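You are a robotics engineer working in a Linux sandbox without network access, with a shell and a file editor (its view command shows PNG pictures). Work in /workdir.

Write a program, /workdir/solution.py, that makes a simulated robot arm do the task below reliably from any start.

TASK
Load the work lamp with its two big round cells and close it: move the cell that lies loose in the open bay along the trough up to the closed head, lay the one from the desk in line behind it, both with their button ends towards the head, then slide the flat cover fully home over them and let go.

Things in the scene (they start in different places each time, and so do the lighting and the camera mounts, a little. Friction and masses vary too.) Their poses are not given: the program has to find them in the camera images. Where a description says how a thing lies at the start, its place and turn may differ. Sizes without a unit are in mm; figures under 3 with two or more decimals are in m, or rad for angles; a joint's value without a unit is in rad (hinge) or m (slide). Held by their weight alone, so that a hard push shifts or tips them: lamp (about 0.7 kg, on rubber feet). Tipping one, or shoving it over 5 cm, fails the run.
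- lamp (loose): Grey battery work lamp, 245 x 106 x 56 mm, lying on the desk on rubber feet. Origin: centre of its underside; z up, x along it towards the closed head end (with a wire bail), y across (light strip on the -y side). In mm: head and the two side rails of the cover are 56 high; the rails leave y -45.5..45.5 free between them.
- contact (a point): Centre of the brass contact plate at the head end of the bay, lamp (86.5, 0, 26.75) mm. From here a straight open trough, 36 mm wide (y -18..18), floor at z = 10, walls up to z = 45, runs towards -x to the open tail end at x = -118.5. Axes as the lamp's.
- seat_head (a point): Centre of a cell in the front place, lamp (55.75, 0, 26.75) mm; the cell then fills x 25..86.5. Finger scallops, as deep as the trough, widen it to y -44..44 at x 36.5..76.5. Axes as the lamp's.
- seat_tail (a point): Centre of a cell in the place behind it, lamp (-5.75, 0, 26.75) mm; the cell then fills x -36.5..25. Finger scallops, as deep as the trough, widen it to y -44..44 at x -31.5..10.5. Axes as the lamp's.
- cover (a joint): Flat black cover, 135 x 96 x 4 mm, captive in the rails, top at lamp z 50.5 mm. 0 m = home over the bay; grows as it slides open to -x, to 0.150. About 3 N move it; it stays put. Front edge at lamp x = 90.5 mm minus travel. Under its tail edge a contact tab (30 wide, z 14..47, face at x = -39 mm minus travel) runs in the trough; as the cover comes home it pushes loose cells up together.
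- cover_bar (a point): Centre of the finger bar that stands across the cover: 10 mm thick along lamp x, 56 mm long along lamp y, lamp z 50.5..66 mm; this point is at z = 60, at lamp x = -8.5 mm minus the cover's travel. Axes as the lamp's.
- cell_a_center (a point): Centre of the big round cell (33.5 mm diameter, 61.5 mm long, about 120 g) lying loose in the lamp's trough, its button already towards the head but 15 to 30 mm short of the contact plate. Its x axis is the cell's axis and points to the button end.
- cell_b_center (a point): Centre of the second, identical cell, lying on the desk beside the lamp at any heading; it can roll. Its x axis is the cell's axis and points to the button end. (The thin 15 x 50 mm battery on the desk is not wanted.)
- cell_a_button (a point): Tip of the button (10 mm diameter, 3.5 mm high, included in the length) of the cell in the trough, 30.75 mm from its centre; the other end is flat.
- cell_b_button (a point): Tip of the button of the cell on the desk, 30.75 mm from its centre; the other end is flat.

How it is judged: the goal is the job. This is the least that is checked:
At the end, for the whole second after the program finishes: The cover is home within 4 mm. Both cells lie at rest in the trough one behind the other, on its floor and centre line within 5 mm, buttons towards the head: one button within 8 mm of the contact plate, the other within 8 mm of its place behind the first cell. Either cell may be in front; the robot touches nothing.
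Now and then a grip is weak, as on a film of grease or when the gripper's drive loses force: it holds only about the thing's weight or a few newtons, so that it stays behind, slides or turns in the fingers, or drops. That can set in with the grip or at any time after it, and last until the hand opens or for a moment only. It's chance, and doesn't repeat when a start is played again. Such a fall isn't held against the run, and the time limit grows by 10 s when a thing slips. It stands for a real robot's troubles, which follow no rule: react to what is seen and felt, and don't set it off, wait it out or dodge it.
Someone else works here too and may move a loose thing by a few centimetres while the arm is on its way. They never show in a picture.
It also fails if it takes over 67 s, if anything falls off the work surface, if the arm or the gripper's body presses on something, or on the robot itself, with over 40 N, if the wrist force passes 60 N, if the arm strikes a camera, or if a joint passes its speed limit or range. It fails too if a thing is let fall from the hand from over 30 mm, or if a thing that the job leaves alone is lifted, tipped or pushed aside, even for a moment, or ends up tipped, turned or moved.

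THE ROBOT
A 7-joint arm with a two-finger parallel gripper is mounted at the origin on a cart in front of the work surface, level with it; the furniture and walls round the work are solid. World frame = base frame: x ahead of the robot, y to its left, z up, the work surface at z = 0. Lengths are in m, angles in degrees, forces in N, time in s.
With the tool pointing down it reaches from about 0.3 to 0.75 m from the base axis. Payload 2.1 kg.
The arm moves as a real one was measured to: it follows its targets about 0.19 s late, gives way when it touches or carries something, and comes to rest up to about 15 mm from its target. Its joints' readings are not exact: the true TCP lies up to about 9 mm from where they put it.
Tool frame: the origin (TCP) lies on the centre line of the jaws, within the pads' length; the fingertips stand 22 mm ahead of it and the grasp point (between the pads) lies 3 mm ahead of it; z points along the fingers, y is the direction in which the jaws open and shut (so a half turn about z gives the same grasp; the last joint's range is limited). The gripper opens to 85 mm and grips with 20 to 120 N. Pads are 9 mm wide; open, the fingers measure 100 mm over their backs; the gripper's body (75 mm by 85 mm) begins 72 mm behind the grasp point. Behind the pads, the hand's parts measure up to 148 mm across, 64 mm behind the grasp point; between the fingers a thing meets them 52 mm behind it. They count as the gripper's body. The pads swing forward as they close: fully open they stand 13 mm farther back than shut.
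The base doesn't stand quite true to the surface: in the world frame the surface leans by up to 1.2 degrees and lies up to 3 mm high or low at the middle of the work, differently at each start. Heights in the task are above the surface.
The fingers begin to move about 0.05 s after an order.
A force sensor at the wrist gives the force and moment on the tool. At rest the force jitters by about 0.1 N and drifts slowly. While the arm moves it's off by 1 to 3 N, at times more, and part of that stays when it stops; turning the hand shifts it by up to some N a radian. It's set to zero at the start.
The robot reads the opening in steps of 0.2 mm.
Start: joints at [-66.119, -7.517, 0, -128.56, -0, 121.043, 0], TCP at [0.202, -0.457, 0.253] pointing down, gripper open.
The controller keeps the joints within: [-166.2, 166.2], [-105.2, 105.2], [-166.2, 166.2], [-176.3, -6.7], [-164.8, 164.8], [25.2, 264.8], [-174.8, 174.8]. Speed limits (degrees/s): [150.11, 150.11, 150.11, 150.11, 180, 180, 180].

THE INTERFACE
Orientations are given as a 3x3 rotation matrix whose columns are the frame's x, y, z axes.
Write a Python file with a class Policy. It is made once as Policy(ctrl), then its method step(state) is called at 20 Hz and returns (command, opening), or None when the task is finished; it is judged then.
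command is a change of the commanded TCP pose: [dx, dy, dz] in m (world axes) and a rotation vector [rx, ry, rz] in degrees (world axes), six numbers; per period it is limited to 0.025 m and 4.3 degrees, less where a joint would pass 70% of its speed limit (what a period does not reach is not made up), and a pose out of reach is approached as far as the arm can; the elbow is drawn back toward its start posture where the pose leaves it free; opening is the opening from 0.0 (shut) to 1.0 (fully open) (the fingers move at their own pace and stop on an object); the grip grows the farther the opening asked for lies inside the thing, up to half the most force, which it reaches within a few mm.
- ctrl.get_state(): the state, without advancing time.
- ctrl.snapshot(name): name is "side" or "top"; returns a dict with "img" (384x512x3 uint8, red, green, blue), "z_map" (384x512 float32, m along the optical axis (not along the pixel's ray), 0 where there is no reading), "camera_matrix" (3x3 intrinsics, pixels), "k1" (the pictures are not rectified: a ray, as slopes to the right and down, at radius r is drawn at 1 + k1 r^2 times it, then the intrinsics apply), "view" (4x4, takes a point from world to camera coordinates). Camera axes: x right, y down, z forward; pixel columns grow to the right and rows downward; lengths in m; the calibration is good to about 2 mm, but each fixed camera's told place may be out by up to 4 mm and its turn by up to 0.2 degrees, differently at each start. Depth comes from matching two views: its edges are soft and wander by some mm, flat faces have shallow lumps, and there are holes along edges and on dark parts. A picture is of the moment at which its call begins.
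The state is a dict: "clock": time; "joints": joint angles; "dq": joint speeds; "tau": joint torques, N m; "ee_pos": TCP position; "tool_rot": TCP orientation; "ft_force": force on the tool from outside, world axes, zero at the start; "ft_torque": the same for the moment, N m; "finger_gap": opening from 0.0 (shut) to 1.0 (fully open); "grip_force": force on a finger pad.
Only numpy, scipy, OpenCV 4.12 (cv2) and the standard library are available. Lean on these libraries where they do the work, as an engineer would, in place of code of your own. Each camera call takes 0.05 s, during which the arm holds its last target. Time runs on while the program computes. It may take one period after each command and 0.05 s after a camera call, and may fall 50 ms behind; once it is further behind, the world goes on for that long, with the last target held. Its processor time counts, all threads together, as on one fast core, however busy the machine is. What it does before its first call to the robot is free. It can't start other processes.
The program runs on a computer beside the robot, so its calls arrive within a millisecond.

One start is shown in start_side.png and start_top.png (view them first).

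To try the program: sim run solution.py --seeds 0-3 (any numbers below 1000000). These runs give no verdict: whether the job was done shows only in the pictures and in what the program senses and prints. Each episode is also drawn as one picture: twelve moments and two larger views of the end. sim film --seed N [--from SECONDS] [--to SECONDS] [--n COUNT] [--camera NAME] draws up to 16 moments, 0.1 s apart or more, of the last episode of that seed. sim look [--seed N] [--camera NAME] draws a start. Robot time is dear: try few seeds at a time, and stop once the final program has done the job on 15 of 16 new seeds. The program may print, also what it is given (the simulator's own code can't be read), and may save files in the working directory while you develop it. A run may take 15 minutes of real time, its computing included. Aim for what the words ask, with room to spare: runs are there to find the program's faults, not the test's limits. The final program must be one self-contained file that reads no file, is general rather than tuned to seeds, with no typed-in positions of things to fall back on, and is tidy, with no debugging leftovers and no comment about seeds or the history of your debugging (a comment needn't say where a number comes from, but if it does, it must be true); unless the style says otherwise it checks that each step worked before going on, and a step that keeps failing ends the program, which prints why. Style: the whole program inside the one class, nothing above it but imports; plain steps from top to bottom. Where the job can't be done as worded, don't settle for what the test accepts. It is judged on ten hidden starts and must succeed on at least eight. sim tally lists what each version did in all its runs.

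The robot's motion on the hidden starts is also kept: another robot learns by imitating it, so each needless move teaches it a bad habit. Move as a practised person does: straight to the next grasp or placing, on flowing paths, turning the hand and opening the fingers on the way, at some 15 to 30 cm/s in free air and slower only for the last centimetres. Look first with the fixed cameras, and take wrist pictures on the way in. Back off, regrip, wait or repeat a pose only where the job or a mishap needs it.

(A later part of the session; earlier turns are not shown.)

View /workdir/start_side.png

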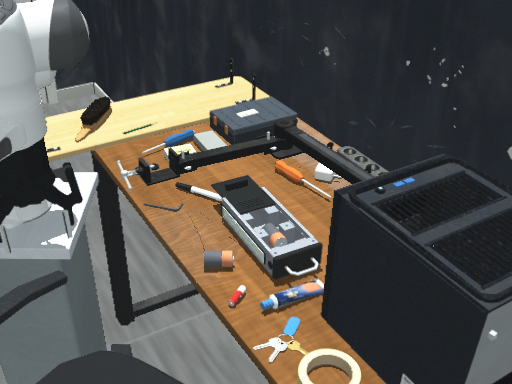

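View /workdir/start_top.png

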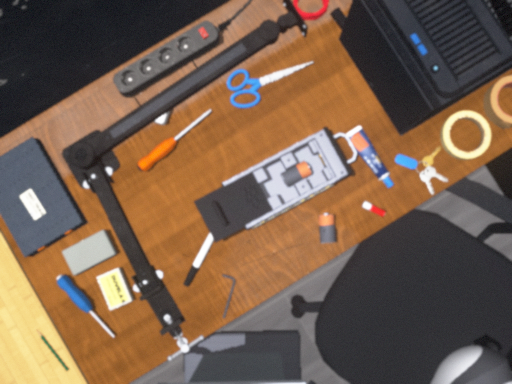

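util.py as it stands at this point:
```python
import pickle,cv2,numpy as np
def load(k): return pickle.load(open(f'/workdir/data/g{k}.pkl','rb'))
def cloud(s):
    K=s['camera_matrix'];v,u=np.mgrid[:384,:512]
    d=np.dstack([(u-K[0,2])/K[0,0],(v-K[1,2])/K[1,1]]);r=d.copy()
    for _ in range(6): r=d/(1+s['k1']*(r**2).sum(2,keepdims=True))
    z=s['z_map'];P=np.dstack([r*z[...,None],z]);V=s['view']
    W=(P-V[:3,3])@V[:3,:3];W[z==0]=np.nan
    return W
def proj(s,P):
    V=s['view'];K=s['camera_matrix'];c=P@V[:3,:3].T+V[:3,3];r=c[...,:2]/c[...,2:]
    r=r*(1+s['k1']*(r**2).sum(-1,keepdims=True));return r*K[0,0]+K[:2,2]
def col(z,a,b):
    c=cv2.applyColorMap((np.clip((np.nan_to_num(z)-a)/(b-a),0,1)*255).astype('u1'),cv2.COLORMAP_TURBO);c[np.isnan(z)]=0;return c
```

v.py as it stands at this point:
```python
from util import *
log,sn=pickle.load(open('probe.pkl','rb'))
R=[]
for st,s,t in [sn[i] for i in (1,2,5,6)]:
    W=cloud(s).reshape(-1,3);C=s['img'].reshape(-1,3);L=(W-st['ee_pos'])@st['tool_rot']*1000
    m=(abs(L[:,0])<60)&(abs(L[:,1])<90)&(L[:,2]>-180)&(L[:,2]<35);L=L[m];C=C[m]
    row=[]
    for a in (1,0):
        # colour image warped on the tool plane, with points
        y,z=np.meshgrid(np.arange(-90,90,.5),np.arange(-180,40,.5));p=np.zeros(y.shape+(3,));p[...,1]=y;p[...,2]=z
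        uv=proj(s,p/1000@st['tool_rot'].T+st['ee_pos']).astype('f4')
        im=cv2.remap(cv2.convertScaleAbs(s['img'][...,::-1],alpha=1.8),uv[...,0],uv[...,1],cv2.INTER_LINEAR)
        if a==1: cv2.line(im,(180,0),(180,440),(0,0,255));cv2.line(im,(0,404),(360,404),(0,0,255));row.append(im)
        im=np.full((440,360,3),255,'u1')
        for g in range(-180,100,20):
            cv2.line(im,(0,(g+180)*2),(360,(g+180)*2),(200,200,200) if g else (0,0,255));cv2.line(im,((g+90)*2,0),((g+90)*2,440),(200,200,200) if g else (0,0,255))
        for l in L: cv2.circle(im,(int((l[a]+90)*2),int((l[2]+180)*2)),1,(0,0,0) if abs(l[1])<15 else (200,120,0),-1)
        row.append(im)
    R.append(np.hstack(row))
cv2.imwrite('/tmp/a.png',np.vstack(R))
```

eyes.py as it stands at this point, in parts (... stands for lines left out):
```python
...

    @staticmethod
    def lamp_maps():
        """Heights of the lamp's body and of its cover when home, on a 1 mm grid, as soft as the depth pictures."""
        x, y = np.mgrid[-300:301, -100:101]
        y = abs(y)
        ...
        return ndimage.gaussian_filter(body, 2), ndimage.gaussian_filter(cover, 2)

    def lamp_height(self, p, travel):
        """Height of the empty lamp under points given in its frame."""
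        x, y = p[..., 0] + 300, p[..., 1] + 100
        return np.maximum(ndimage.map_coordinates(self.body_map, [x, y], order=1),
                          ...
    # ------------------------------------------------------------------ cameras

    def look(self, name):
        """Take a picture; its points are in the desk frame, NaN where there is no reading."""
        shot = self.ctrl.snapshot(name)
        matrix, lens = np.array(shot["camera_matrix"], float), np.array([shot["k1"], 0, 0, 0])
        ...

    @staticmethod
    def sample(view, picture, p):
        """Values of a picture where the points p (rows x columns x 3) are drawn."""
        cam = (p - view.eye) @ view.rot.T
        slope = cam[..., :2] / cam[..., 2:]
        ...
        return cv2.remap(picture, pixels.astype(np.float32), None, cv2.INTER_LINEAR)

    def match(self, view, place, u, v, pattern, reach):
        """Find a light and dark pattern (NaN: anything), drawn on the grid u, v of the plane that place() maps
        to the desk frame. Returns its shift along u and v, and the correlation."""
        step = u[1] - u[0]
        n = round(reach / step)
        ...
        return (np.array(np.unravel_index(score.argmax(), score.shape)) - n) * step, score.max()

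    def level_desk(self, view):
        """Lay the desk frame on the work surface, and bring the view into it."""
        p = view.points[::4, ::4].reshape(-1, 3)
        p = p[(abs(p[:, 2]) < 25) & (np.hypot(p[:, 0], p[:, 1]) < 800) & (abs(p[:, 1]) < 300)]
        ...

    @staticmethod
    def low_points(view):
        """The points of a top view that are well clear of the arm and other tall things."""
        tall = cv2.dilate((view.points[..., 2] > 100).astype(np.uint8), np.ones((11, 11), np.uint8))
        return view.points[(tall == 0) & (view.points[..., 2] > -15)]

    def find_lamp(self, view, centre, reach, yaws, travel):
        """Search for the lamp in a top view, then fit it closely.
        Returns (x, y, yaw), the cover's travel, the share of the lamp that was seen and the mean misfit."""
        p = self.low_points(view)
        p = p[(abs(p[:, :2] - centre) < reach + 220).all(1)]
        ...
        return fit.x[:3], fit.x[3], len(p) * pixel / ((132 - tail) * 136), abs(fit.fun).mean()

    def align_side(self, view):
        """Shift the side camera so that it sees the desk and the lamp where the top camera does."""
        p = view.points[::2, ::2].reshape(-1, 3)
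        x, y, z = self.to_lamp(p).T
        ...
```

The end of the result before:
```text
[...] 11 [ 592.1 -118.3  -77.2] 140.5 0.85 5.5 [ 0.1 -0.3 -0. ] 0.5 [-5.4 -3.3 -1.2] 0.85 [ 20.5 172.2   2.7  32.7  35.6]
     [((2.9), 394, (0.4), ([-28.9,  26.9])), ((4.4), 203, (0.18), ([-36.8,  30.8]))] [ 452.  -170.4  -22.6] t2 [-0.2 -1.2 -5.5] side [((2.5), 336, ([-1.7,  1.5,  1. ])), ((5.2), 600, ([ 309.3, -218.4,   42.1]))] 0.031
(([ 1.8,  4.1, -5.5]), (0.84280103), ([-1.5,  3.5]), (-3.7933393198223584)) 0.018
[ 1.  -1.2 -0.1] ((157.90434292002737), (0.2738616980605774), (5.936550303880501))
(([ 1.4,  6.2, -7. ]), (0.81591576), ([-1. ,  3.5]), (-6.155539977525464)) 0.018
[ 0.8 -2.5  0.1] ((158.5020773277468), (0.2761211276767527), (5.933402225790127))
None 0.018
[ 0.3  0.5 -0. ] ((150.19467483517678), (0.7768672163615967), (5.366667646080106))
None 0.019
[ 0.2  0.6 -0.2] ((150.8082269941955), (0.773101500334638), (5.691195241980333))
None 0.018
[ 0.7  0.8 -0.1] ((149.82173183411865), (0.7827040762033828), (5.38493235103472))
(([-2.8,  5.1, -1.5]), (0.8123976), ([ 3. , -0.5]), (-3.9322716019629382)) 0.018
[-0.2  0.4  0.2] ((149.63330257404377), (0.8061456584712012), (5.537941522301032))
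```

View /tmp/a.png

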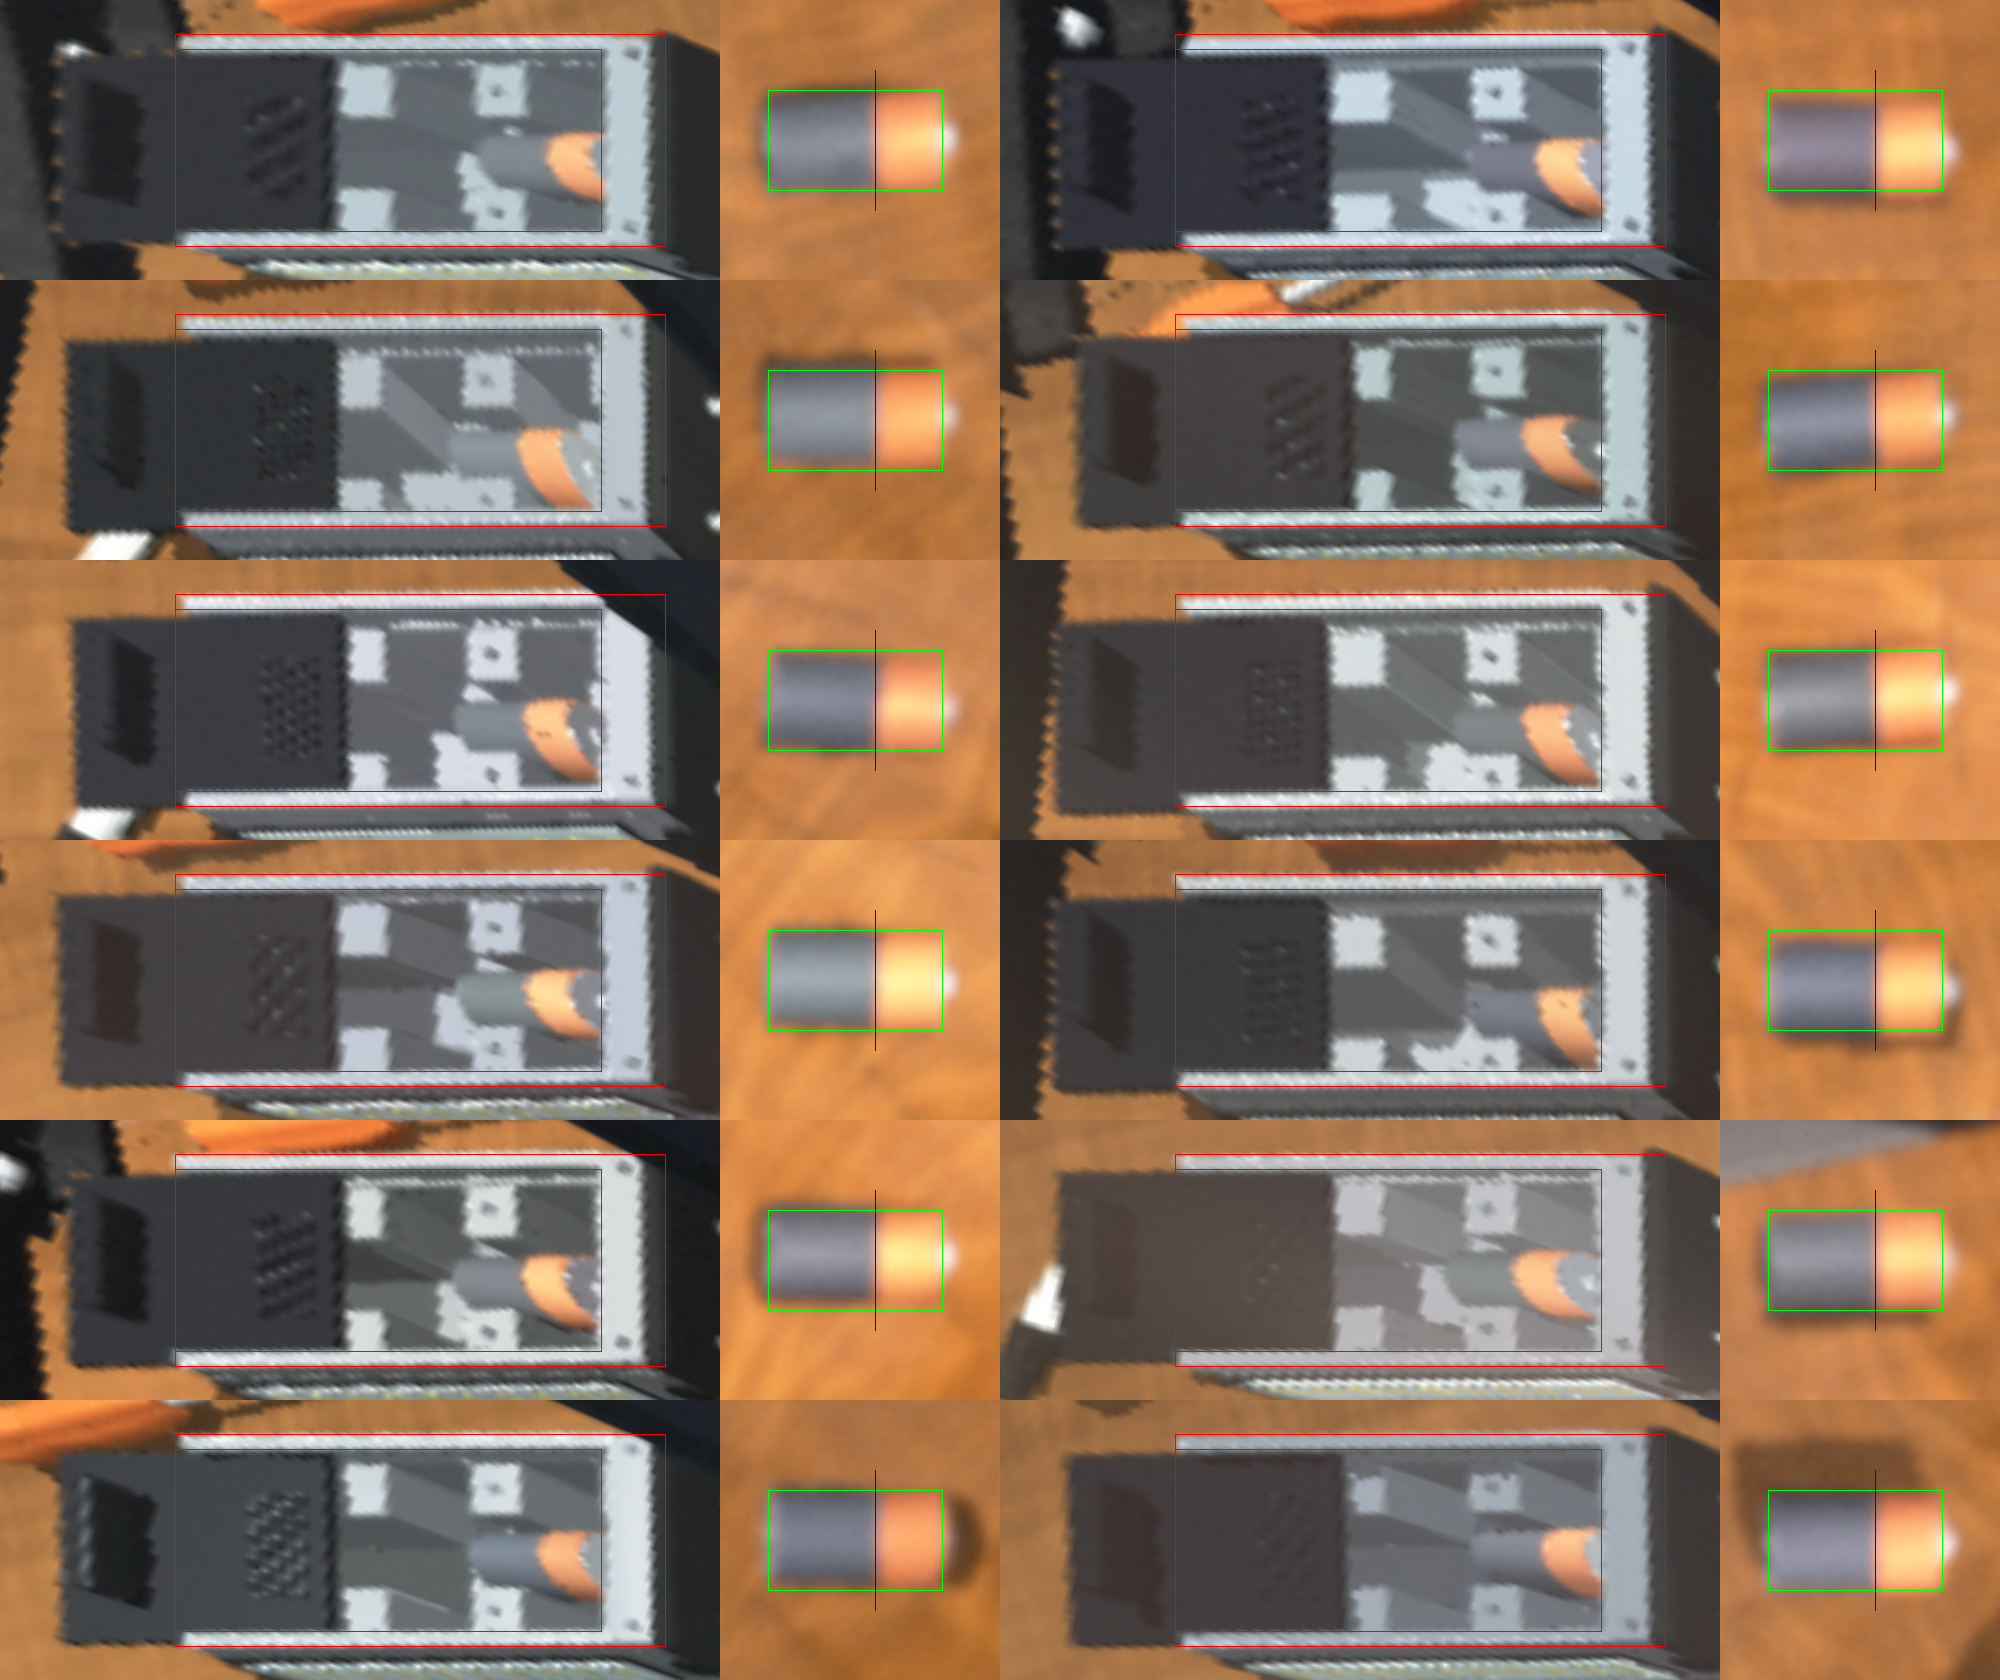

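```bash
cd /workdir; cat > v.py <<'E'
from util import *
log,sn=pickle.load(open('probe.pkl','rb'))
t=np.array([l[0]['clock'] for l in log]);p=np.array([l[0]['ee_pos'] for l in log])*1e3;c=np.array([l[1] for l in log])*1e3
m=(t<4)|((t>21)&(t<24))
for t1 in (.01,.03,.05,.07,.09):
  r=[]
  for t2 in (.08,.1,.12,.14,.16,.18,.2):
    a=b=p[0].copy();E=[0*a]
    for i in range(1,len(t)):
        dt=t[i]-t[i-1];a=a+(c[i-1]-a)*(1-np.exp(-dt/t1));b=b+(a-b)*(1-np.exp(-dt/t2));E.append(b-p[i])
    r.append(np.sqrt((np.array(E)[m]**2).sum(1).mean()).round(1))
  print(t1,np.array(r))
E
python3 v.py
cat > solution.py <<'E'
from collections import deque
from types import SimpleNamespace

import cv2
import numpy as np
from scipy import ndimage
from scipy.interpolate import BSpline
from scipy.optimize import least_squares
from scipy.signal import find_peaks
from scipy.spatial.transform import Rotation
from scipy.special import expit


class Policy:
    """Loads the work lamp with its two cells and closes it; work() lists the steps.

    Lengths are in mm, angles in degrees, forces in N. Places are in the desk frame (the world frame laid on
    the work surface as the top camera sees it) or, where said, in the lamp's. A pose of the hand is
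    (x, y, z, yaw) of the TCP with the tool pointing down.
    """

    RADIUS, HALF_LENGTH = 16.75, 30.75   # of a cell
    BAND = 5.0                           # from a cell's centre to where its grey turns to copper
    SEAT_X, SEAT_Z = 55.75, 26.75        # centre of the front cell in the lamp
    COVER_EDGE, BAR_BACK = 90.5, -13.5   # lamp x, with the cover home
    TIP, HALF_PAD = 22.0, 4.5            # fingertips ahead of the TCP, half the pads' width
    GRASP_DEPTH = 9.0                    # a held cell's axis ahead of the TCP
    PERIOD, SPEED, ACCELERATION = 0.05, 250.0, 700.0
    TRIES = 4

    class Failed(Exception):
        """A step of the job could not be done."""

    def __init__(self, ctrl):
        cv2.setNumThreads(1)
        self.ctrl = ctrl
        self.body_map, self.cover_map = self.lamp_maps()
        self.rays = {}
        self.desk_rot, self.desk_origin = np.eye(3), np.zeros(3)
        self.side_shift = np.zeros(3)    # puts the side camera's pictures in line with the top camera's
        self.hand_shift = np.zeros(3)    # true TCP less the TCP that the joints give
        self.hand_sightings = []
        self.forces, self.rest_force = deque(maxlen=5), np.zeros(3)
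        self.last_look = 0.0
        self.job = self.work()

    def step(self, state):
        self.sense(state)
        try:
            next(self.job)
        except StopIteration:
            return None
        except self.Failed as reason:
            print(f"Stopped at {self.clock:.1f} s: {reason}")
            return None
        return self.servo(), self.opening / 85

    # ------------------------------------------------------------------ the job

    def work(self):
        self.survey()
        yield from self.push_first_cell()
        yield from self.load_second_cell()
        yield from self.close_cover()
        self.report("both cells are in and the cover is home")

    def report(self, text):
        print(f"{self.clock:5.1f} s  {text}")

    def survey(self):
        """Find the desk, the lamp and both cells before moving."""
        top = self.look("top")
        self.level_desk(top)
        self.lamp, self.travel, _, misfit = self.find_lamp(top, [520, 0], 240, np.arange(-180, 180, 8), 144)
        if misfit > 10:
            raise self.Failed("the lamp is not to be seen")
        self.lamp_is_sure = True
        loaded = self.cells_in_trough(top)
        self.cell = self.find_cell(top)
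        if len(loaded) != 1 or self.cell is None:
            raise self.Failed("there is not one cell in the trough and one on the desk")
        self.first_x = loaded[0]
        self.clutter = self.points_beside_cell(top)
        self.align_side(self.look("side"))
        self.start_servo()

    def push_first_cell(self):
        """Push the loose cell up to the head with the shut fingers."""
        height, home = 24 + self.TIP, self.SEAT_X - self.HALF_LENGTH - self.HALF_PAD
        self.opening = 0
        for _ in range(self.TRIES):
            entry = self.first_x - self.HALF_LENGTH - 20
            while not (yield from self.move(*self.way_to(self.at_lamp(entry, 0, 92), 45), end_speed=70,
                                            stop=self.watch_fingers_and_lamp)):
                pass
            if not self.hand_sightings:
                raise self.Failed("the side camera can't make out the fingers")
            self.tare()
            if (yield from self.move(self.at_lamp(entry, 0, height), self.at_lamp(entry + 16, 0, height),
                                     speed=70, end_speed=40, stop=lambda: self.load() > 7)):
                self.tare()
                yield from self.move(self.at_lamp(home - 6, 0, height), speed=40, end_speed=18,
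                                     stop=lambda: self.load() > 4)
                yield from self.move(self.at_lamp(home + 14, 0, height), speed=18, end_speed=18,
                                     stop=lambda: self.felt()[0] < -3 or self.load() > 7)
            self.ease_off()
            x, _, z = self.to_lamp(self.tcp)
            if abs(x - home) < 7 and abs(z - height) < 8 and self.felt()[0] < -2:
                if self.lamp_is_sure:
                    # The touch tells the hand's place along the side camera's ray better than depth does.
                    self.hand_shift += self.side_ray * (home - x) / (self.side_ray @ self.turn(self.lamp[2])[:, 0])
                    self.sense(self.state)
                    self.ease_off()
                self.report(f"first cell pushed up to the head ({x - home:+.1f} mm from where it was expected)")
                yield from self.back_out(92)
                return
            self.report("the push did not end at the head; looking again")
            yield from self.back_out(92)
            loaded = self.cells_in_trough((yield from self.stand_aside()))
            if not loaded:
                raise self.Failed("the first cell is no longer to be seen in the trough")
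            self.first_x = loaded[-1]
            if self.first_x > self.SEAT_X - 3:
                return
        raise self.Failed("the first cell won't go up to the head")

    def load_second_cell(self):
        """Lay the other cell behind the first, and end behind the cover's bar, from where the bay can be seen."""
        for _ in range(self.TRIES + 1):
            if (yield from self.pick_cell()) and (yield from self.lay_cell()):
                if self.is_loaded((yield from self.go_behind_bar())):
                    self.report("both cells lie in the trough")
                    return
                self.report("the cells do not lie as they should")
            if not (yield from self.find_cell_again()):
                yield from self.go_behind_bar()
                return
        raise self.Failed("the second cell could not be laid in the trough")

    def pick_cell(self):
        """Grasp the second cell round its middle. Returns whether it is in the hand."""
        while True:
            grasp, self.opening = self.plan_grasp()
            if (yield from self.move(*self.way_to(grasp + [0, 0, 42, 0], 45), end_speed=70, stop=self.watch_cell)):
                break
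        self.tare()
        if not (yield from self.move(grasp, speed=70, stop=lambda: self.load() > 6)):
            self.ease_off(rise=3)
        yield from self.settle()
        if self.tcp[2] - grasp[2] > 10:
            self.report("the fingers met something on the way down to the cell")
            return False
        self.opening = 22
        yield from self.await_fingers()
        if not self.holds_cell():
            self.report("the fingers did not close on the cell")
        return self.holds_cell()

    def lay_cell(self):
        """Carry the held cell to the gap between the first cell and the cover, and set it on the trough's floor."""
        pickup = self.goal.copy()
        seated = self.SEAT_Z + self.GRASP_DEPTH
        while True:
            x = (self.SEAT_X - self.HALF_LENGTH + self.COVER_EDGE - self.travel) / 2
            above = self.at_lamp(x, 0, seated + 52, self.laying_yaw)
            if (yield from self.move(*self.way_to(above, 22), end_speed=40,
                                     stop=lambda: not self.holds_cell() or self.watch_lamp())):
                break
            if not self.holds_cell():
                self.report("the cell slipped out of the fingers")
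                return False
        yield from self.lower_cell(seated - 8)
        if not self.holds_cell():
            self.report("the cell slipped out over the trough")
            return False
        if self.tcp[2] < seated + 19:
            self.report(f"second cell set down ({self.tcp[2] - seated:+.1f} mm from the expected height)")
            yield from self.let_go()
            return True
        self.report("the cell does not go into the trough; putting it back for a new grip")
        yield from self.move(*self.way_to(pickup + [0, 0, 30, 0], 70), end_speed=40)
        yield from self.lower_cell(pickup[2] - 8)
        yield from self.let_go()
        return False

    def lower_cell(self, lowest):
        """Lower the held cell until it is borne, giving way sideways so that the trough's edges guide it in."""
        self.tare()
        borne, deadline = 0, self.clock + 6
        while borne < 3 and self.tcp[2] > lowest and self.holds_cell() and self.clock < deadline:
            _, sideways, up = self.felt()
            give = np.clip(6 * (sideways - np.clip(sideways, -1.2, 1.2)), -15, 15)
            sink = 0 if up > 3 else 45 if self.goal[2] > lowest + 14 else 20
            borne = borne + 1 if up > 3 and (abs(sideways) < up / 2 or self.tcp[2] < lowest + 20) else 0
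            self.velocity = np.append(self.turn(self.lamp[2]) @ [0, give, -sink], 0)
            self.goal = self.goal + self.velocity * self.PERIOD
            if up > 3:
                self.ease_off()
                self.goal[:3] += self.turn(self.lamp[2]) @ [0, give * 0.2, 0]
                if self.tcp[2] < lowest + 12:
                    break
            yield
        self.ease_off()

    def let_go(self):
        self.opening = 50
        while self.gap < 42:
            yield

    def find_cell_again(self):
        """After a mishap, see where the second cell has come to rest. Returns False if that is in its place."""
        self.opening = max(self.opening, 46)
        yield from self.move(np.append(self.tcp[:2], [max(self.goal[2], 105), self.goal[3]]))
        for camera in ("side", "top"):
            if camera == "top":
                yield from self.stand_aside()
            seen, deadline = None, self.clock + 0.7
            while self.clock < deadline:
                view = self.look(camera)
                if camera == "top" and self.is_loaded(view):
                    self.report("the cell has fallen into its place")
                    return False
                before, seen = seen, self.find_cell(view)
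                if seen is None and camera == "top":
                    seen = self.find_cell(view, on_lamp=True)
                if seen is not None and before is not None:
                    if np.linalg.norm(seen[:3] - before[:3]) < 4:
                        self.cell = seen
                        if camera == "top":
                            self.clutter = self.points_beside_cell(view)
                        return True
                    deadline = self.clock + 0.7
                yield from self.pause(0.2)
        raise self.Failed("the second cell is not to be found lying anywhere")

    def go_behind_bar(self):
        """Bring the shut fingers over the cover behind its bar. Returns a top view taken there."""
        if self.goal[2] < 85:
            yield from self.move(np.append(self.goal[:2], [85, self.goal[3]]), end_speed=150)
        while True:
            behind = self.at_lamp(self.BAR_BACK - self.travel - self.HALF_PAD - 14, 0, 98)
            if (yield from self.move(*self.way_to(behind, 22), end_speed=50, stop=self.shut_when_clear)):
                top = self.look("top")
                if not self.update_lamp(top):
                    return top

    def close_cover(self):
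        """Push the cover home by its bar, withdraw, and see that it is shut."""
        height, home = 55.5 + self.TIP, self.BAR_BACK - self.HALF_PAD
        for attempt in range(self.TRIES):
            if attempt:
                yield from self.go_behind_bar()
            start = home - self.travel
            self.tare()
            if (yield from self.move(self.at_lamp(start - 14, 0, height), self.at_lamp(start - 4, 0, height),
                                     speed=50, end_speed=35, stop=lambda: self.felt()[2] > 5)):
                yield from self.move(self.at_lamp(start + 2, 0, height), speed=35, end_speed=35)
                if self.travel > 20:
                    yield from self.move(self.at_lamp(home - 10, 0, height), speed=120, end_speed=20,
                                         stop=lambda: self.load() > 12)
                    yield from self.move(self.at_lamp(home - 4, 0, height), speed=20, end_speed=20,
                                         stop=lambda: self.load() > 12)
                drag = np.clip(-self.felt(mean=True)[0], 3, 6)
                yield from self.move(self.at_lamp(home + 10, 0, height), speed=20, end_speed=20,
                                     stop=lambda: -self.felt()[0] > drag + 2.5 or self.to_lamp(self.tcp)[0] > home + 4)
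            self.ease_off()
            self.report(f"cover pushed ({self.to_lamp(self.tcp)[0] - home:+.1f} mm from where it should stop)")
            self.travel = max(home - self.to_lamp(self.tcp)[0], 0)
            yield from self.back_out(100)
            top = yield from self.stand_aside()
            self.travel = self.cover_gap(top)
            self.report(f"cover seen {self.travel:.1f} mm open")
            if self.travel < 3:
                return
        raise self.Failed("the cover won't go home")

    def back_out(self, height):
        """Draw the fingers back from what they have pushed, and up."""
        x, y, z = self.to_lamp(self.goal[:3])
        yield from self.move(self.at_lamp(x - 9, y, z + 3), self.at_lamp(x - 9, y, height), end_speed=150)

    def stand_aside(self):
        """Withdraw the hand towards the base, where it does not hide the lamp. Returns a top view."""
        middle = self.from_lamp([-20, 0, 0])[:2]
        aside = middle * (1 - 180 / np.linalg.norm(middle))
        yield from self.move(np.append(aside, [150, self.goal[3]]))
        yield from self.pause(0.2)
        top = self.look("top")
        self.update_lamp(top)
        return top

    # ------------------------------------------------------------------ planning and checks

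    def at_lamp(self, x, y, z, yaw=None):
        """A pose at a place in the lamp's frame, jaws across the trough, turned as near as can be to yaw."""
        yaw = self.goal[3] if yaw is None else yaw
        return np.append(self.from_lamp([x, y, z]), yaw + self.wrap(2 * (self.lamp[2] - yaw)) / 2)

    def way_to(self, end, drop):
        """Control points of an arch that clears the lamp and comes straight down on end from drop above it."""
        start = self.goal
        distance = np.linalg.norm(end[:2] - start[:2])
        if distance < 15 and abs(end[3] - start[3]) < 15 and start[2] > end[2]:
            return [end]
        top = max(end[2] + drop, 108)
        over = np.append(end[:2], [top, end[3]])
        if start[2] > top - 25:
            return [over, end]
        rise = np.append(start[:2], [top, start[3]])
        return [(start + rise) / 2, rise, over, end] if start[2] < 70 else [rise, over, end]

    def plan_grasp(self):
        """The pose and opening for the second cell; also picks the hand's turn for laying it, button to the head."""
        *centre, heading = self.cell
        options = []
        for yaw in heading + 180 * np.arange(-2, 3):
            for laying in yaw + self.wrap(self.lamp[2] - heading) + 360 * np.arange(-1, 2):
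                wrist = max(abs(np.degrees(np.arctan2(p[1], p[0])) - a) for p, a in ((centre, yaw), (self.lamp, laying)))
                if wrist < 160:
                    options.append((abs(yaw - self.goal[3]) + abs(laying - yaw), yaw, laying))
        _, yaw, self.laying_yaw = min(options)
        along, across, z = ((self.clutter - [*centre[:2], 0]) @ self.turn(heading)).T
        in_the_way = (abs(along) < 12) & (z > centre[2] - 6) & (abs(across) > self.RADIUS + 4)
        opening = next((w for w in (62, 54) if (in_the_way & (abs(across) < w / 2 + 14)).sum() < 4), 46)
        return np.array([*centre[:2], centre[2] + self.GRASP_DEPTH, yaw]), opening

    def holds_cell(self):
        return abs(self.gap - 2 * self.RADIUS) < 3.5

    def is_loaded(self, top):
        found = self.cells_in_trough(top)
        return (len(found) == 2 and found[1] > self.SEAT_X - 8
                and found[0] - self.HALF_LENGTH > self.COVER_EDGE - self.travel - 6)

    def shut_when_clear(self):
        if self.tcp[2] > 72:
            self.opening = 0

    def look_is_due(self, interval):
        return self.clock - self.last_look > interval - 0.01

    def watch_lamp(self):
        """Look at the lamp now and then. Returns whether it has been moved."""
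        return self.look_is_due(0.4) and self.update_lamp(self.look("top"))

    def watch_fingers_and_lamp(self):
        """On the way in to the lamp, also measure the hand against it."""
        near = np.linalg.norm(self.tcp - self.from_lamp([0, 0, 100])) < 110
        if near and self.gap < 1 and self.clock - self.last_sighting > 0.25:
            self.last_sighting = self.clock
            shift = self.find_fingers(self.look("side", timed=False))
            if shift is not None:
                self.hand_sightings.append(self.hand_shift + shift)
                self.hand_shift = np.median(self.hand_sightings[-3:], axis=0)
            return False
        return self.watch_lamp()

    def watch_cell(self):
        """Look at the second cell now and then, from the side as the arm hides it from above.
        Returns whether it has been moved."""
        if self.cell[2] > self.RADIUS or not self.look_is_due(0.3):
            return False
        seen = self.find_cell(self.look("side"))
        if seen is None or (np.linalg.norm(seen[:2] - self.cell[:2]) < 8 and abs(self.wrap(seen[3] - self.cell[3])) < 18):
            return False
        self.report("the cell has been moved")
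        self.cell = seen
        return True

    def update_lamp(self, top):
        """Follow the lamp in a top view. Returns whether it has moved enough to call for a new path."""
        lamp, travel, seen, misfit = self.find_lamp(top, self.lamp[:2], 56, self.lamp[2] + np.arange(-18, 19, 6), self.travel)
        if seen < 0.2 or misfit > 9:
            return False
        change = np.linalg.norm(lamp[:2] - self.lamp[:2]) + 1.5 * abs(lamp[2] - self.lamp[2])
        well_seen = seen > 0.65
        if change < (2.5 if well_seen else 9) and (self.lamp_is_sure or not well_seen):
            return False
        self.report(f"the lamp is seen {change:.0f} mm from where it was")
        self.lamp, self.lamp_is_sure = lamp, well_seen
        return True

    # ------------------------------------------------------------------ motion

    def sense(self, state):
        if state is not getattr(self, "state", None):
            self.forces.append(np.array(state["ft_force"]))
        self.state, self.clock = state, state["clock"]
        self.tcp = (np.array(state["ee_pos"]) * 1000 - self.desk_origin) @ self.desk_rot + self.hand_shift
        self.tool = self.desk_rot.T @ state["tool_rot"]
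        self.gap = state["finger_gap"] * 85

    def tare(self):
        self.rest_force = np.mean(self.forces, axis=0)

    def felt(self, mean=False):
        """Force on the hand since tare(), along the lamp's axes."""
        force = np.mean(self.forces, axis=0) if mean else self.forces[-1]
        return (force - self.rest_force) @ self.turn(self.lamp[2])

    def load(self):
        return np.linalg.norm(self.felt())

    def start_servo(self):
        self.sense(self.ctrl.get_state())
        self.goal = np.append(self.tcp, np.degrees(np.arctan2(self.tool[1, 0], self.tool[0, 0])))
        self.velocity, self.trim = np.zeros(4), np.zeros(6)
        self.lagged = np.tile(self.goal, (2, 1))
        self.sent, self.sent_tool = self.tcp.copy(), Rotation.from_matrix(self.tool)
        self.served, self.opening, self.last_sighting = self.clock, self.gap, 0.0

    def servo(self):
        """The command that brings the hand to self.goal. The arm follows late and friction stops it short,
        so it is compared with a lagged copy of the goal and the difference is fed back."""
        def pointing_down(yaw):
            return Rotation.from_euler("xz", [180, yaw], degrees=True)

        elapsed, self.served = min(self.clock - self.served, 0.2), self.clock
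        self.lagged[1] += (self.lagged[0] - self.lagged[1]) * (1 - np.exp(-elapsed / 0.14))
        twist = pointing_down(self.lagged[1, 3]) * Rotation.from_matrix(self.tool).inv()
        error = np.append(self.lagged[1, :3] - self.tcp, twist.as_rotvec(degrees=True))
        self.lagged[0] += (self.goal - self.lagged[0]) * (1 - np.exp(-max(elapsed, self.PERIOD) / 0.07))
        pace = np.linalg.norm((self.lagged[0] - self.lagged[1]) * [1, 1, 1, 3]) / 0.14
        limit = np.array([15, 15, 15, 3, 3, 3])
        self.trim = np.clip(self.trim + 3 * elapsed * error / (1 + (pace / 150) ** 2), -limit, limit)
        push = self.trim + 0.6 * np.clip(error, -limit, limit)
        shift = self.goal[:3] + push[:3] - self.hand_shift - self.sent
        target = Rotation.from_rotvec(push[3:], degrees=True) * pointing_down(self.goal[3])
        turn = (target * self.sent_tool.inv()).as_rotvec(degrees=True)
        shift *= 24 / max(np.linalg.norm(shift), 24)
        turn *= 4.2 / max(np.linalg.norm(turn), 4.2)
        self.sent += shift
        self.sent_tool = Rotation.from_rotvec(turn, degrees=True) * self.sent_tool
        return np.append(self.desk_rot @ shift / 1000, self.desk_rot @ turn)

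    def move(self, *poses, speed=SPEED, end_speed=0.0, stop=None):
        """Glide along the spline with these control poses, carrying on from the present velocity.
        Returns True at its end, False as soon as stop() is true."""
        scale = np.array([1, 1, 1, 3.5])   # mm of path per unit, which bounds the rate of turning too
        now = np.linalg.norm(self.velocity * scale)
        lead = min(0.12, 0.4 * np.linalg.norm((poses[0] - self.goal) * scale) / max(now, 1))
        control = np.array([self.goal, *([self.goal + lead * self.velocity] if now > 1 else []), *poses])
        degree = min(2, len(control) - 1)
        knots = np.r_[[0] * degree, np.linspace(0, 1, len(control) - degree + 1), [1] * degree]
        path = BSpline(knots, control * scale, degree)(np.linspace(0, 1, 120))
        steps = np.linalg.norm(np.diff(path, axis=0), axis=1) + 1e-6
        along = np.append(0, np.cumsum(steps))
        tangent = np.diff(path, axis=0) / steps[:, None]
        bend = np.linalg.norm(np.diff(tangent, axis=0), axis=1) / steps[1:]
        limit = np.r_[speed, np.clip(np.sqrt(2 * self.ACCELERATION / (bend + 1e-9)), min(speed, 60), speed), end_speed]
        braking = limit ** 2 + 2 * self.ACCELERATION * along
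        limit = np.sqrt(np.maximum(np.minimum.accumulate(braking[::-1])[::-1] - 2 * self.ACCELERATION * along, 0))
        done = 0.0
        while done < along[-1]:
            if stop is not None and stop():
                return False
            span = self.PERIOD + min(self.ctrl.get_state()["clock"] - self.clock, self.PERIOD)
            allowed = np.interp(done + now * span / 2, along, limit)
            now = max(min(now + self.ACCELERATION * span, allowed), 12)
            done += now * span
            heading = tangent[min(np.searchsorted(along, done), len(tangent)) - 1]
            self.goal = np.array([np.interp(done, along, column) for column in path.T]) / scale
            self.velocity = heading * (now if done < along[-1] else min(now, end_speed)) / scale
            yield
        return True

    def ease_off(self, rise=0):
        """Stop pressing: make the place where the hand is its goal."""
        self.goal = np.append(self.tcp + [0, 0, rise], self.goal[3])
        self.lagged[:, :3] = self.tcp
        self.velocity = np.zeros(4)

    def pause(self, seconds):
        until = self.clock + seconds - 0.01
        while self.clock < until:
            yield

    def settle(self):
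        deadline = self.clock + 0.6
        while np.linalg.norm(self.goal[:3] - self.tcp) > 2.5 and self.clock < deadline:
            yield

    def await_fingers(self):
        """Wait until the fingers have stopped."""
        gaps = deque([np.inf], maxlen=3)
        yield from self.pause(0.15)
        while abs(gaps[0] - self.gap) > 0.5:
            gaps.append(self.gap)
            yield

    # ------------------------------------------------------------------ geometry

    @staticmethod
    def turn(yaw):
        c, s = np.cos(np.radians(yaw)), np.sin(np.radians(yaw))
        return np.array([[c, -s, 0], [s, c, 0], [0, 0, 1]])

    @staticmethod
    def wrap(angle):
        return (angle + 180) % 360 - 180

    def from_lamp(self, p):
        return np.asarray(p) @ self.turn(self.lamp[2]).T + [*self.lamp[:2], 0]

    def to_lamp(self, p, lamp=None):
        x, y, yaw = self.lamp if lamp is None else lamp
        return (p - np.array([x, y, 0])) @ self.turn(yaw)

    @staticmethod
    def lamp_maps():
        """Heights of the lamp's body and of its cover when home, on a 1 mm grid, as soft as the depth pictures."""
        x, y = np.mgrid[-300:301, -100:101]
        y = abs(y)
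        body = np.where((x > 90.5) | (y > 45.5), 56.0, 45.0) * ((abs(x) < 122.5) & (y < 53.5))
        body[(x > -118.5) & (x < 86.5) & (y < 18.5)] = 10
        body[((abs(x - 56.5) < 20) | (abs(x + 10.5) < 21.5)) & (y < 44.5)] = 10
        cover = 50.5 * ((abs(x - 23) < 67.5) & (y < 48.5))
        cover[(abs(x + 8.5) < 5) & (y < 28.5)] = 66
        return ndimage.gaussian_filter(body, 2), ndimage.gaussian_filter(cover, 2)

    def lamp_height(self, p, travel):
        """Height of the empty lamp under points given in its frame."""
        x, y = p[..., 0] + 300, p[..., 1] + 100
        return np.maximum(ndimage.map_coordinates(self.body_map, [x, y], order=1),
                          ndimage.map_coordinates(self.cover_map, [x + travel, y], order=1))

    # ------------------------------------------------------------------ cameras

    def look(self, name, timed=True):
        """Take a picture; its points are in the desk frame, NaN where there is no reading."""
        shot = self.ctrl.snapshot(name)
        if timed:
            self.last_look = self.clock
        matrix, lens = np.array(shot["camera_matrix"], float), np.array([shot["k1"], 0, 0, 0])
        depth = np.where(shot["z_map"] > 0, shot["z_map"] * 1000, np.nan)
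        if name not in self.rays:
            pixels = np.indices(depth.shape, float)[::-1].reshape(2, -1).T
            slopes = cv2.undistortPoints(pixels[:, None].copy(), matrix, lens).reshape(*depth.shape, 2)
            self.rays[name] = np.dstack([slopes, np.ones(depth.shape)])
        rot, shift = shot["view"][:3, :3], shot["view"][:3, 3] * 1000
        eye = (-shift @ rot - self.desk_origin) @ self.desk_rot + (self.side_shift if name == "side" else 0)
        rot = rot @ self.desk_rot
        points = (self.rays[name] * depth[..., None]).reshape(-1, 3) @ rot + eye
        return SimpleNamespace(img=shot["img"].astype(np.float32), points=points.reshape(*depth.shape, 3),
                               eye=eye, rot=rot, matrix=matrix, k1=shot["k1"])

    @staticmethod
    def sample(view, picture, p):
        """Values of a picture where the points p (rows x columns x 3) are drawn."""
        cam = (p - view.eye) @ view.rot.T
        slope = cam[..., :2] / cam[..., 2:]
        slope *= 1 + view.k1 * (slope ** 2).sum(-1, keepdims=True)
        pixels = slope * np.diag(view.matrix)[:2] + view.matrix[:2, 2]
        return cv2.remap(picture, pixels.astype(np.float32), None, cv2.INTER_LINEAR)

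    def match(self, view, place, u, v, pattern, reach):
        """Find a light and dark pattern (NaN: anything), drawn on the grid u, v of the plane that place() maps
        to the desk frame. Returns its shift along u and v, and the correlation."""
        step = u[1] - u[0]
        n = round(reach / step)
        grid = np.meshgrid(*(a[0] + step * np.arange(-n, len(a) + n) for a in (u, v)), indexing="ij")
        flat = np.sqrt(self.sample(view, view.img, place(*grid)).min(2))
        score = cv2.matchTemplate(flat, np.nan_to_num(pattern).astype(np.float32), cv2.TM_CCOEFF_NORMED,
                                  mask=np.isfinite(pattern).astype(np.float32))
        score = np.nan_to_num(score, posinf=0, neginf=0)
        return (np.array(np.unravel_index(score.argmax(), score.shape)) - n) * step, score.max()

    def level_desk(self, top):
        """Lay the desk frame on the work surface, and bring the view into it."""
        p = top.points[::4, ::4].reshape(-1, 3)
        p = p[(abs(p[:, 2]) < 25) & (np.hypot(p[:, 0], p[:, 1]) < 800) & (abs(p[:, 1]) < 300)]
        a, b, c = least_squares(lambda k: p[:, :2] @ k[:2] + k[2] - p[:, 2], np.zeros(3), loss="cauchy", f_scale=3).x
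        self.desk_rot = Rotation.from_rotvec([b, -a, 0]).as_matrix()
        self.desk_origin = np.array([0, 0, c])
        top.points = (top.points - self.desk_origin) @ self.desk_rot
        top.eye = (top.eye - self.desk_origin) @ self.desk_rot
        top.rot = top.rot @ self.desk_rot

    @staticmethod
    def low_points(top):
        """The points of a top view that are well clear of the arm and other tall things."""
        tall = cv2.dilate((top.points[..., 2] > 100).astype(np.uint8), np.ones((11, 11), np.uint8))
        return top.points[(tall == 0) & (top.points[..., 2] > -15)]

    def points_beside_cell(self, top):
        p = self.low_points(top)
        along, across, _ = ((p - self.cell[:3]) @ self.turn(self.cell[3])).T
        return p[(abs(along) > self.HALF_LENGTH + 6) | (abs(across) > self.RADIUS + 6)]

    def find_lamp(self, top, centre, reach, yaws, travel):
        """Search for the lamp in a top view, then fit it closely.
        Returns (x, y, yaw), the cover's travel, the share of the lamp that was seen and the mean misfit."""
        p = self.low_points(top)
        p = p[(abs(p[:, :2] - centre) < reach + 220).all(1)]
        cell, corner = 5.0, np.asarray(centre) - reach - 230
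        size = int(2 * (reach + 230) / cell) + 1
        heights = np.full(size * size, np.nan, np.float32)
        heights[((p[:, :2] - corner) // cell).astype(int) @ [size, 1]] = p[:, 2]
        probes = np.mgrid[-200:141:15, -67.5:68:15, :1].reshape(3, -1).T
        expected = self.lamp_height(probes, travel).astype(np.float32)
        places = (np.mgrid[-reach:reach:8, -reach:reach:8].reshape(2, -1).T + centre - corner) // cell
        best = (np.inf, None)
        for yaw in yaws:
            offsets = np.round((probes @ self.turn(yaw).T)[:, :2] / cell)
            index = (places @ [size, 1]).astype(int)[:, None] + (offsets @ [size, 1]).astype(int)
            cost = np.nan_to_num(np.minimum(abs(heights[index] - expected), 35), nan=10).mean(1)
            if cost.min() < best[0]:
                best = cost.min(), [*(corner + (places[cost.argmin()] + 0.5) * cell), yaw, travel]
        guess = np.array(best[1])
        x, y, _ = self.to_lamp(p, guess[:3]).T
        tail = min(-122.5, -44.5 - travel) - 20
        on_cells = (abs(y) < 22) & (x > self.COVER_EDGE - travel + 12) & (x < 85)
        p = p[(x > tail) & (x < 132) & (abs(y) < 68) & ~on_cells]
        if len(p) < 100:
            return guess[:3], travel, 0.0, np.inf

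        def misfit(q):
            return np.append(self.lamp_height(self.to_lamp(p, q[:3]), q[3]) - p[:, 2], q[3] - travel)

        fit = least_squares(misfit, guess, loss="soft_l1", f_scale=5, ftol=1e-4, max_nfev=12)
        pixel_area = (top.eye[2] / top.matrix[0, 0]) ** 2
        return fit.x[:3], fit.x[3], len(p) * pixel_area / ((132 - tail) * 136), abs(fit.fun).mean()

    def cover_gap(self, top):
        """The cover's travel, from where its dark plate ends on the light walls towards the tail."""
        x, y = np.meshgrid(np.arange(-20, 20.0, 0.5) - 44.5 - self.travel, np.r_[-40:-22, 23:41])
        light = self.sample(top, top.img, self.from_lamp(np.dstack([x, y, np.full(x.shape, 50.5)]))).mean((0, 2))
        self.dbg = light
        return self.find_lamp(top, self.lamp[:2], 16, [self.lamp[2]], self.travel)[1]

    def align_side(self, side):
        """Shift the side camera so that it sees the desk and the lamp where the top camera does."""
        x, y, z = self.to_lamp(side.points[::2, ::2].reshape(-1, 3)).T
        rise = -np.median(z[(abs(x) < 150) & (abs(y) > 70) & (abs(y) < 170) & (abs(z) < 14)])
        side.eye[2] += rise
        eye = self.to_lamp(side.eye)
        lean = eye[:2] / eye[2]
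        # The lamp drawn on the plane of its light rails and head; lower faces are displaced towards the camera.
        u, v = np.arange(-200, 130.0), np.arange(-62, 63.0)
        x, y = np.meshgrid(u, v, indexing="ij")
        pattern = np.full(x.shape, 0.45)
        pattern[(abs(x - 11 * lean[0] + 20) < 102) & (abs(y) < 45.5)] = np.nan
        pattern[(abs(x - 11 * lean[0] + 77) < 45.5) & (abs(y - 11 * lean[1]) > 18) & (abs(y) < 45.5)] = 1
        pattern[(abs(x - 5.5 * lean[0] - 23 + self.travel) < 67.5) & (abs(y - 5.5 * lean[1]) < 48)] = 0
        pattern[(x > 116) & (abs(y) < 53.5)] = 0
        pattern[(x > -122.5) & (x <= 116) & (abs(y) < 53.5) & ((abs(y) > 45.5) | (x > 90.5))] = 1
        shift, score = self.match(side, lambda a, b: self.from_lamp(np.dstack([a, b, np.full(a.shape, 56)])),
                                  u, v, pattern, 22)
        if score < 0.5:
            raise self.Failed("the side camera can't make out the lamp")
        self.side_shift = self.turn(self.lamp[2]) @ [*-shift, rise]

    def find_fingers(self, side):
        """Where the side camera sees the shut hand, less self.tcp; None if it can't be made out.
        The light pads fix it across the camera's ray, the depth of the gripper's round body along it."""
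        u, v = np.arange(-16, 16.1, 0.5), np.arange(-46, 20.1, 0.5)
        y, z = np.meshgrid(u, v, indexing="ij")
        pattern = np.where((z > -3) & (abs(y) > 8), np.nan, 0)
        pattern[(z > -32) & (abs(y) < 8) & (abs(y) > 1.5)] = 1
        self.side_ray = ray = (self.tcp - side.eye) / np.linalg.norm(self.tcp - side.eye)
        face = -self.HALF_PAD * np.sign(ray @ self.tool[:, 0])
        shift, score = self.match(side, lambda a, b: self.tcp + np.dstack([np.full(a.shape, face), a, b]) @ self.tool.T,
                                  u, v, pattern, 20)
        offset = self.tool[:, 1:] @ shift
        body = self.tcp + offset - 142 * self.tool[:, 2]
        away, across, up = ((side.points.reshape(-1, 3) - body) @ self.turn(np.degrees(np.arctan2(ray[1], ray[0])))).T
        on_body = (abs(across) < 18) & (abs(away) < 70) & (abs(up) < 12)
        if score < 0.6 or on_body.sum() < 30:
            return None
        farther = np.median(away[on_body] + np.sqrt(35 ** 2 - across[on_body] ** 2))
        return offset + ray * farther / np.hypot(*ray[:2])

    def bands(self, view, start, axis, length):
        """Distances along a line on top of cells at which grey turns to copper."""
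        along, across = np.meshgrid(np.arange(0, length, 0.5), np.arange(-4, 5))
        sideways = np.cross([0, 0, 1], axis)
        colour = self.sample(view, view.img, start + along[..., None] * axis + across[..., None] * sideways).mean(0)
        warmth = (colour[:, 0] - colour[:, 2]) / colour.sum(1).mean()
        slope = ndimage.gaussian_filter1d(warmth, 4, order=1)
        return find_peaks(slope, height=0.005, distance=40)[0] * 0.5

    def cells_in_trough(self, top):
        """Lamp x of the cells that lie flat in the open trough with their buttons to the head, tail first."""
        edge = self.COVER_EDGE - self.travel
        start = self.from_lamp([edge, 0, self.SEAT_Z + self.RADIUS])
        centres = edge - self.BAND + self.bands(top, start, self.turn(self.lamp[2])[:, 0], 80 - edge)
        x, y, z = self.to_lamp(self.low_points(top)).T

        def lies_flat(middle):
            ridge = z[(abs(x - middle) < 9) & (abs(y) < 6)]
            return len(ridge) > 8 and abs(np.median(ridge) - self.SEAT_Z - self.RADIUS + 1) < 6

        return [c for c in centres if lies_flat(c - 16) and lies_flat(c + 12)]

    def find_cell(self, view, on_lamp=False):
        """The second cell, lying on the desk or else on the lamp, as (x, y, z, heading); None if none is seen."""
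        p = view.points
        raised = (p[..., 2] > 17) & (p[..., 2] < (100 if on_lamp else 45))
        local = self.to_lamp(p[raised])
        x, y, z = local.T
        over_lamp = (abs(y) < 62) & (x > -55 - self.travel) & (x < 135)
        if on_lamp:
            first = (abs(y) < self.RADIUS + 3) & (abs(x - self.SEAT_X) < self.HALF_LENGTH + 2)
            raised[raised] = over_lamp & (z > np.maximum(self.lamp_height(local, self.travel), 42 * first) + 12)
        else:
            raised[raised] = ~over_lamp & (np.hypot(x, y) < 450)
        raised = cv2.morphologyEx(raised.astype(np.uint8), cv2.MORPH_CLOSE, np.ones((2, 2), np.uint8))
        count, labels, stats, _ = cv2.connectedComponentsWithStats(
            cv2.morphologyEx(raised & np.isfinite(p[..., 2]), cv2.MORPH_OPEN, np.ones((5, 5), np.uint8)))
        fits = [self.fit_cell(p[labels == i], view.img[labels == i], on_lamp)
                for i in range(1, count) if 150 < stats[i, cv2.CC_STAT_AREA] < 750]
        misfit, centre, axis = min(fits, key=lambda fit: fit[0], default=(np.inf, None, None))
        if misfit > (5 if on_lamp else 3.8):
            return None
        band = self.bands(view, centre + (self.BAND - 10) * axis + [0, 0, self.RADIUS], axis, 20)
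        if len(band) and not on_lamp:
            centre = centre + (band[0] - 10) * axis
        return np.append(centre, np.degrees(np.arctan2(axis[1], axis[0])))

    def fit_cell(self, p, colour, aloft):
        """Fit a grey and copper cylinder to coloured points; unless aloft, it lies flat on the desk.
        Returns the misfit, its centre and its axis."""
        copper = np.clip(((colour[:, 0] - colour[:, 2]) / (colour.sum(1) + 20) - 0.05) / 0.15, 0, 1)
        if not 0.15 < copper.mean() < 0.75:
            return np.inf, None, None
        way = np.average(p, 0, copper) - np.average(p, 0, 1 - copper)

        def pose(k):
            z, pitch = k[3:] if aloft else (self.RADIUS, 0)
            return np.array([*k[:2], z]), self.turn(k[2]) @ [np.cos(np.radians(pitch)), 0, np.sin(np.radians(pitch))]

        def misfit(k):
            centre, axis = pose(k)
            along = (p - centre) @ axis
            radial = np.linalg.norm(p - centre - np.outer(along, axis), axis=1) - self.RADIUS
            tint = (expit((along - self.BAND) / 1.5) - copper) * expit((24 - along) / 2)
            return np.r_[np.maximum(radial, abs(along + 1.75) - 29), 8 * tint]

        guess = [*p.mean(0)[:2], np.degrees(np.arctan2(way[1], way[0])), *([p[:, 2].mean() - 13, 0] if aloft else [])]
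        fit = least_squares(misfit, guess, loss="soft_l1", f_scale=3, ftol=1e-3, max_nfev=15)
        return np.sqrt(2 * fit.cost / len(p)), *pose(fit.x)
E
cat > devtail.py <<'E'

import pickle as _pk, os as _os, time as _t
_Base = Policy
class _Rec:
    def __init__(s,c): s.c=c; s.sn=[]
    def get_state(s): return s.c.get_state()
    def snapshot(s,n):
        st=s.c.get_state(); r=s.c.snapshot(n); s.sn.append((n,st,r)); return r
class Policy(_Base):
    def __init__(s,c):
        s.log=[]; super().__init__(_Rec(c))
    def find_fingers(s,v):
        r=super().find_fingers(v); print('   fingers %.1f'%s.clock, None if r is None else (r+s.hand_shift).round(1), s.to_lamp(s.tcp).round()); return r
    def step(s,st):
        t=_t.process_time(); r=super().step(st)
        if hasattr(s,'goal'):
            s.log.append(dict(t=s.clock,st=st,tcp=s.tcp.copy(),goal=s.goal.copy(),lag=s.lagged[1].copy(),trim=s.trim.copy(),f=s.felt(),lamp=s.lamp.copy(),travel=s.travel,hs=s.hand_shift.copy(),cell=s.cell.copy(),cpu=_t.process_time()-t,op=s.opening))
        if r is None:
            k=len(_os.listdir('/workdir/logs')); print('log',k,'lamp',s.log[0]['lamp'].round(1),'travel %.0f'%s.log[0]['travel'],'A %.1f'%s.first_x,'cell',s.cell.round(),'hs',s.hand_shift.round(1))
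            _pk.dump((s.log,s.ctrl.sn),open(f'/workdir/logs/{k}.pkl','wb'))
        return r
E
mkdir -p logs
cat > t2.py <<'E'
from util import *
from solution import Policy
import time
np.set_printoptions(suppress=True,linewidth=200,precision=1)
class C:
    def snapshot(s,n): return s.d[n]
    def get_state(s): return s.d['state']
for k in range(12):
    c=C();c.d=load(k);P=Policy(c);P.sense(c.d['state']);t=time.time();P.survey();t=time.time()-t;b=P.find_cell(P.look('side'))
    print(k,P.lamp,'%.1f %.1f'%(P.travel,P.first_x),P.cell,(b-P.cell)[:3]@P.turn(P.cell[3]),P.plan_grasp(),round(P.laying_yaw),round(t,2))
E
OMP_NUM_THREADS=1 python3 t2.py
```

```text
0.01 [24.3 21.4 18.6 16.  13.5 11.4  9.8]
0.03 [22.6 19.8 17.1 14.5 12.2 10.3  9.2]
0.05 [20.1 17.3 14.7 12.4 10.5  9.2  9. ]
0.07 [17.4 14.8 12.5 10.5  9.2  8.9  9.6]
0.09 [14.8 12.5 10.5  9.2  8.8  9.5 11.1]
0 [599.1   9.6 -77.1] 150.1 37.4 [478.9 -75.4  16.8  44.2] [1.8 0.1 0. ] (array([478.9, -75.4,  25.8,  44.2]), 62) -77 0.27
1 [600.6 -40.1 -53.4] 140.2 30.3 [ 461.2  -81.1   16.8 -110.6] [ 0.7 -3.2  0. ] (array([ 461.2,  -81.1,   25.8, -110.6]), 62) -53 0.24
2 [ 619.3 -128.5  -63.3] 141.0 28.5 [ 465.9 -157.9   16.8  -89.2] [3.8 3.4 0. ] (array([ 465.9, -157.9,   25.8,  -89.2]), 62) -63 0.26
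3 [606.4 -84.  -76.1] 146.3 28.2 [ 479.4 -124.6   16.8 -101.2] [3.1 0.3 0. ] (array([ 479.4, -124.6,   25.8, -101.2]), 62) -76 0.26
4 [624.3 -21.9 -70.6] 140.0 28.0 [ 515.6 -127.8   16.8  -93.5] [ 0.  -3.5  0. ] (array([ 515.6, -127.8,   25.8,  -93.5]), 62) -71 0.26
5 [ 621.8 -109.8  -75.3] 146.9 33.6 [ 490.  -166.8   16.8  -99.5] [ 4.9 -2.5  0. ] (array([ 490. , -166.8,   25.8,  -99.5]), 62) -75 0.26
Traceback (most recent call last):
  File "/workdir/t2.py", line 10, in <module>
    print(k,P.lamp,'%.1f %.1f'%(P.travel,P.first_x),P.cell,(b-P.cell)[:3]@P.turn(P.cell[3]),P.plan_grasp(),round(P.laying_yaw),round(t,2))
                                                            ~^~~~~~~
TypeError: unsupported operand type(s) for -: 'NoneType' and 'float'
```

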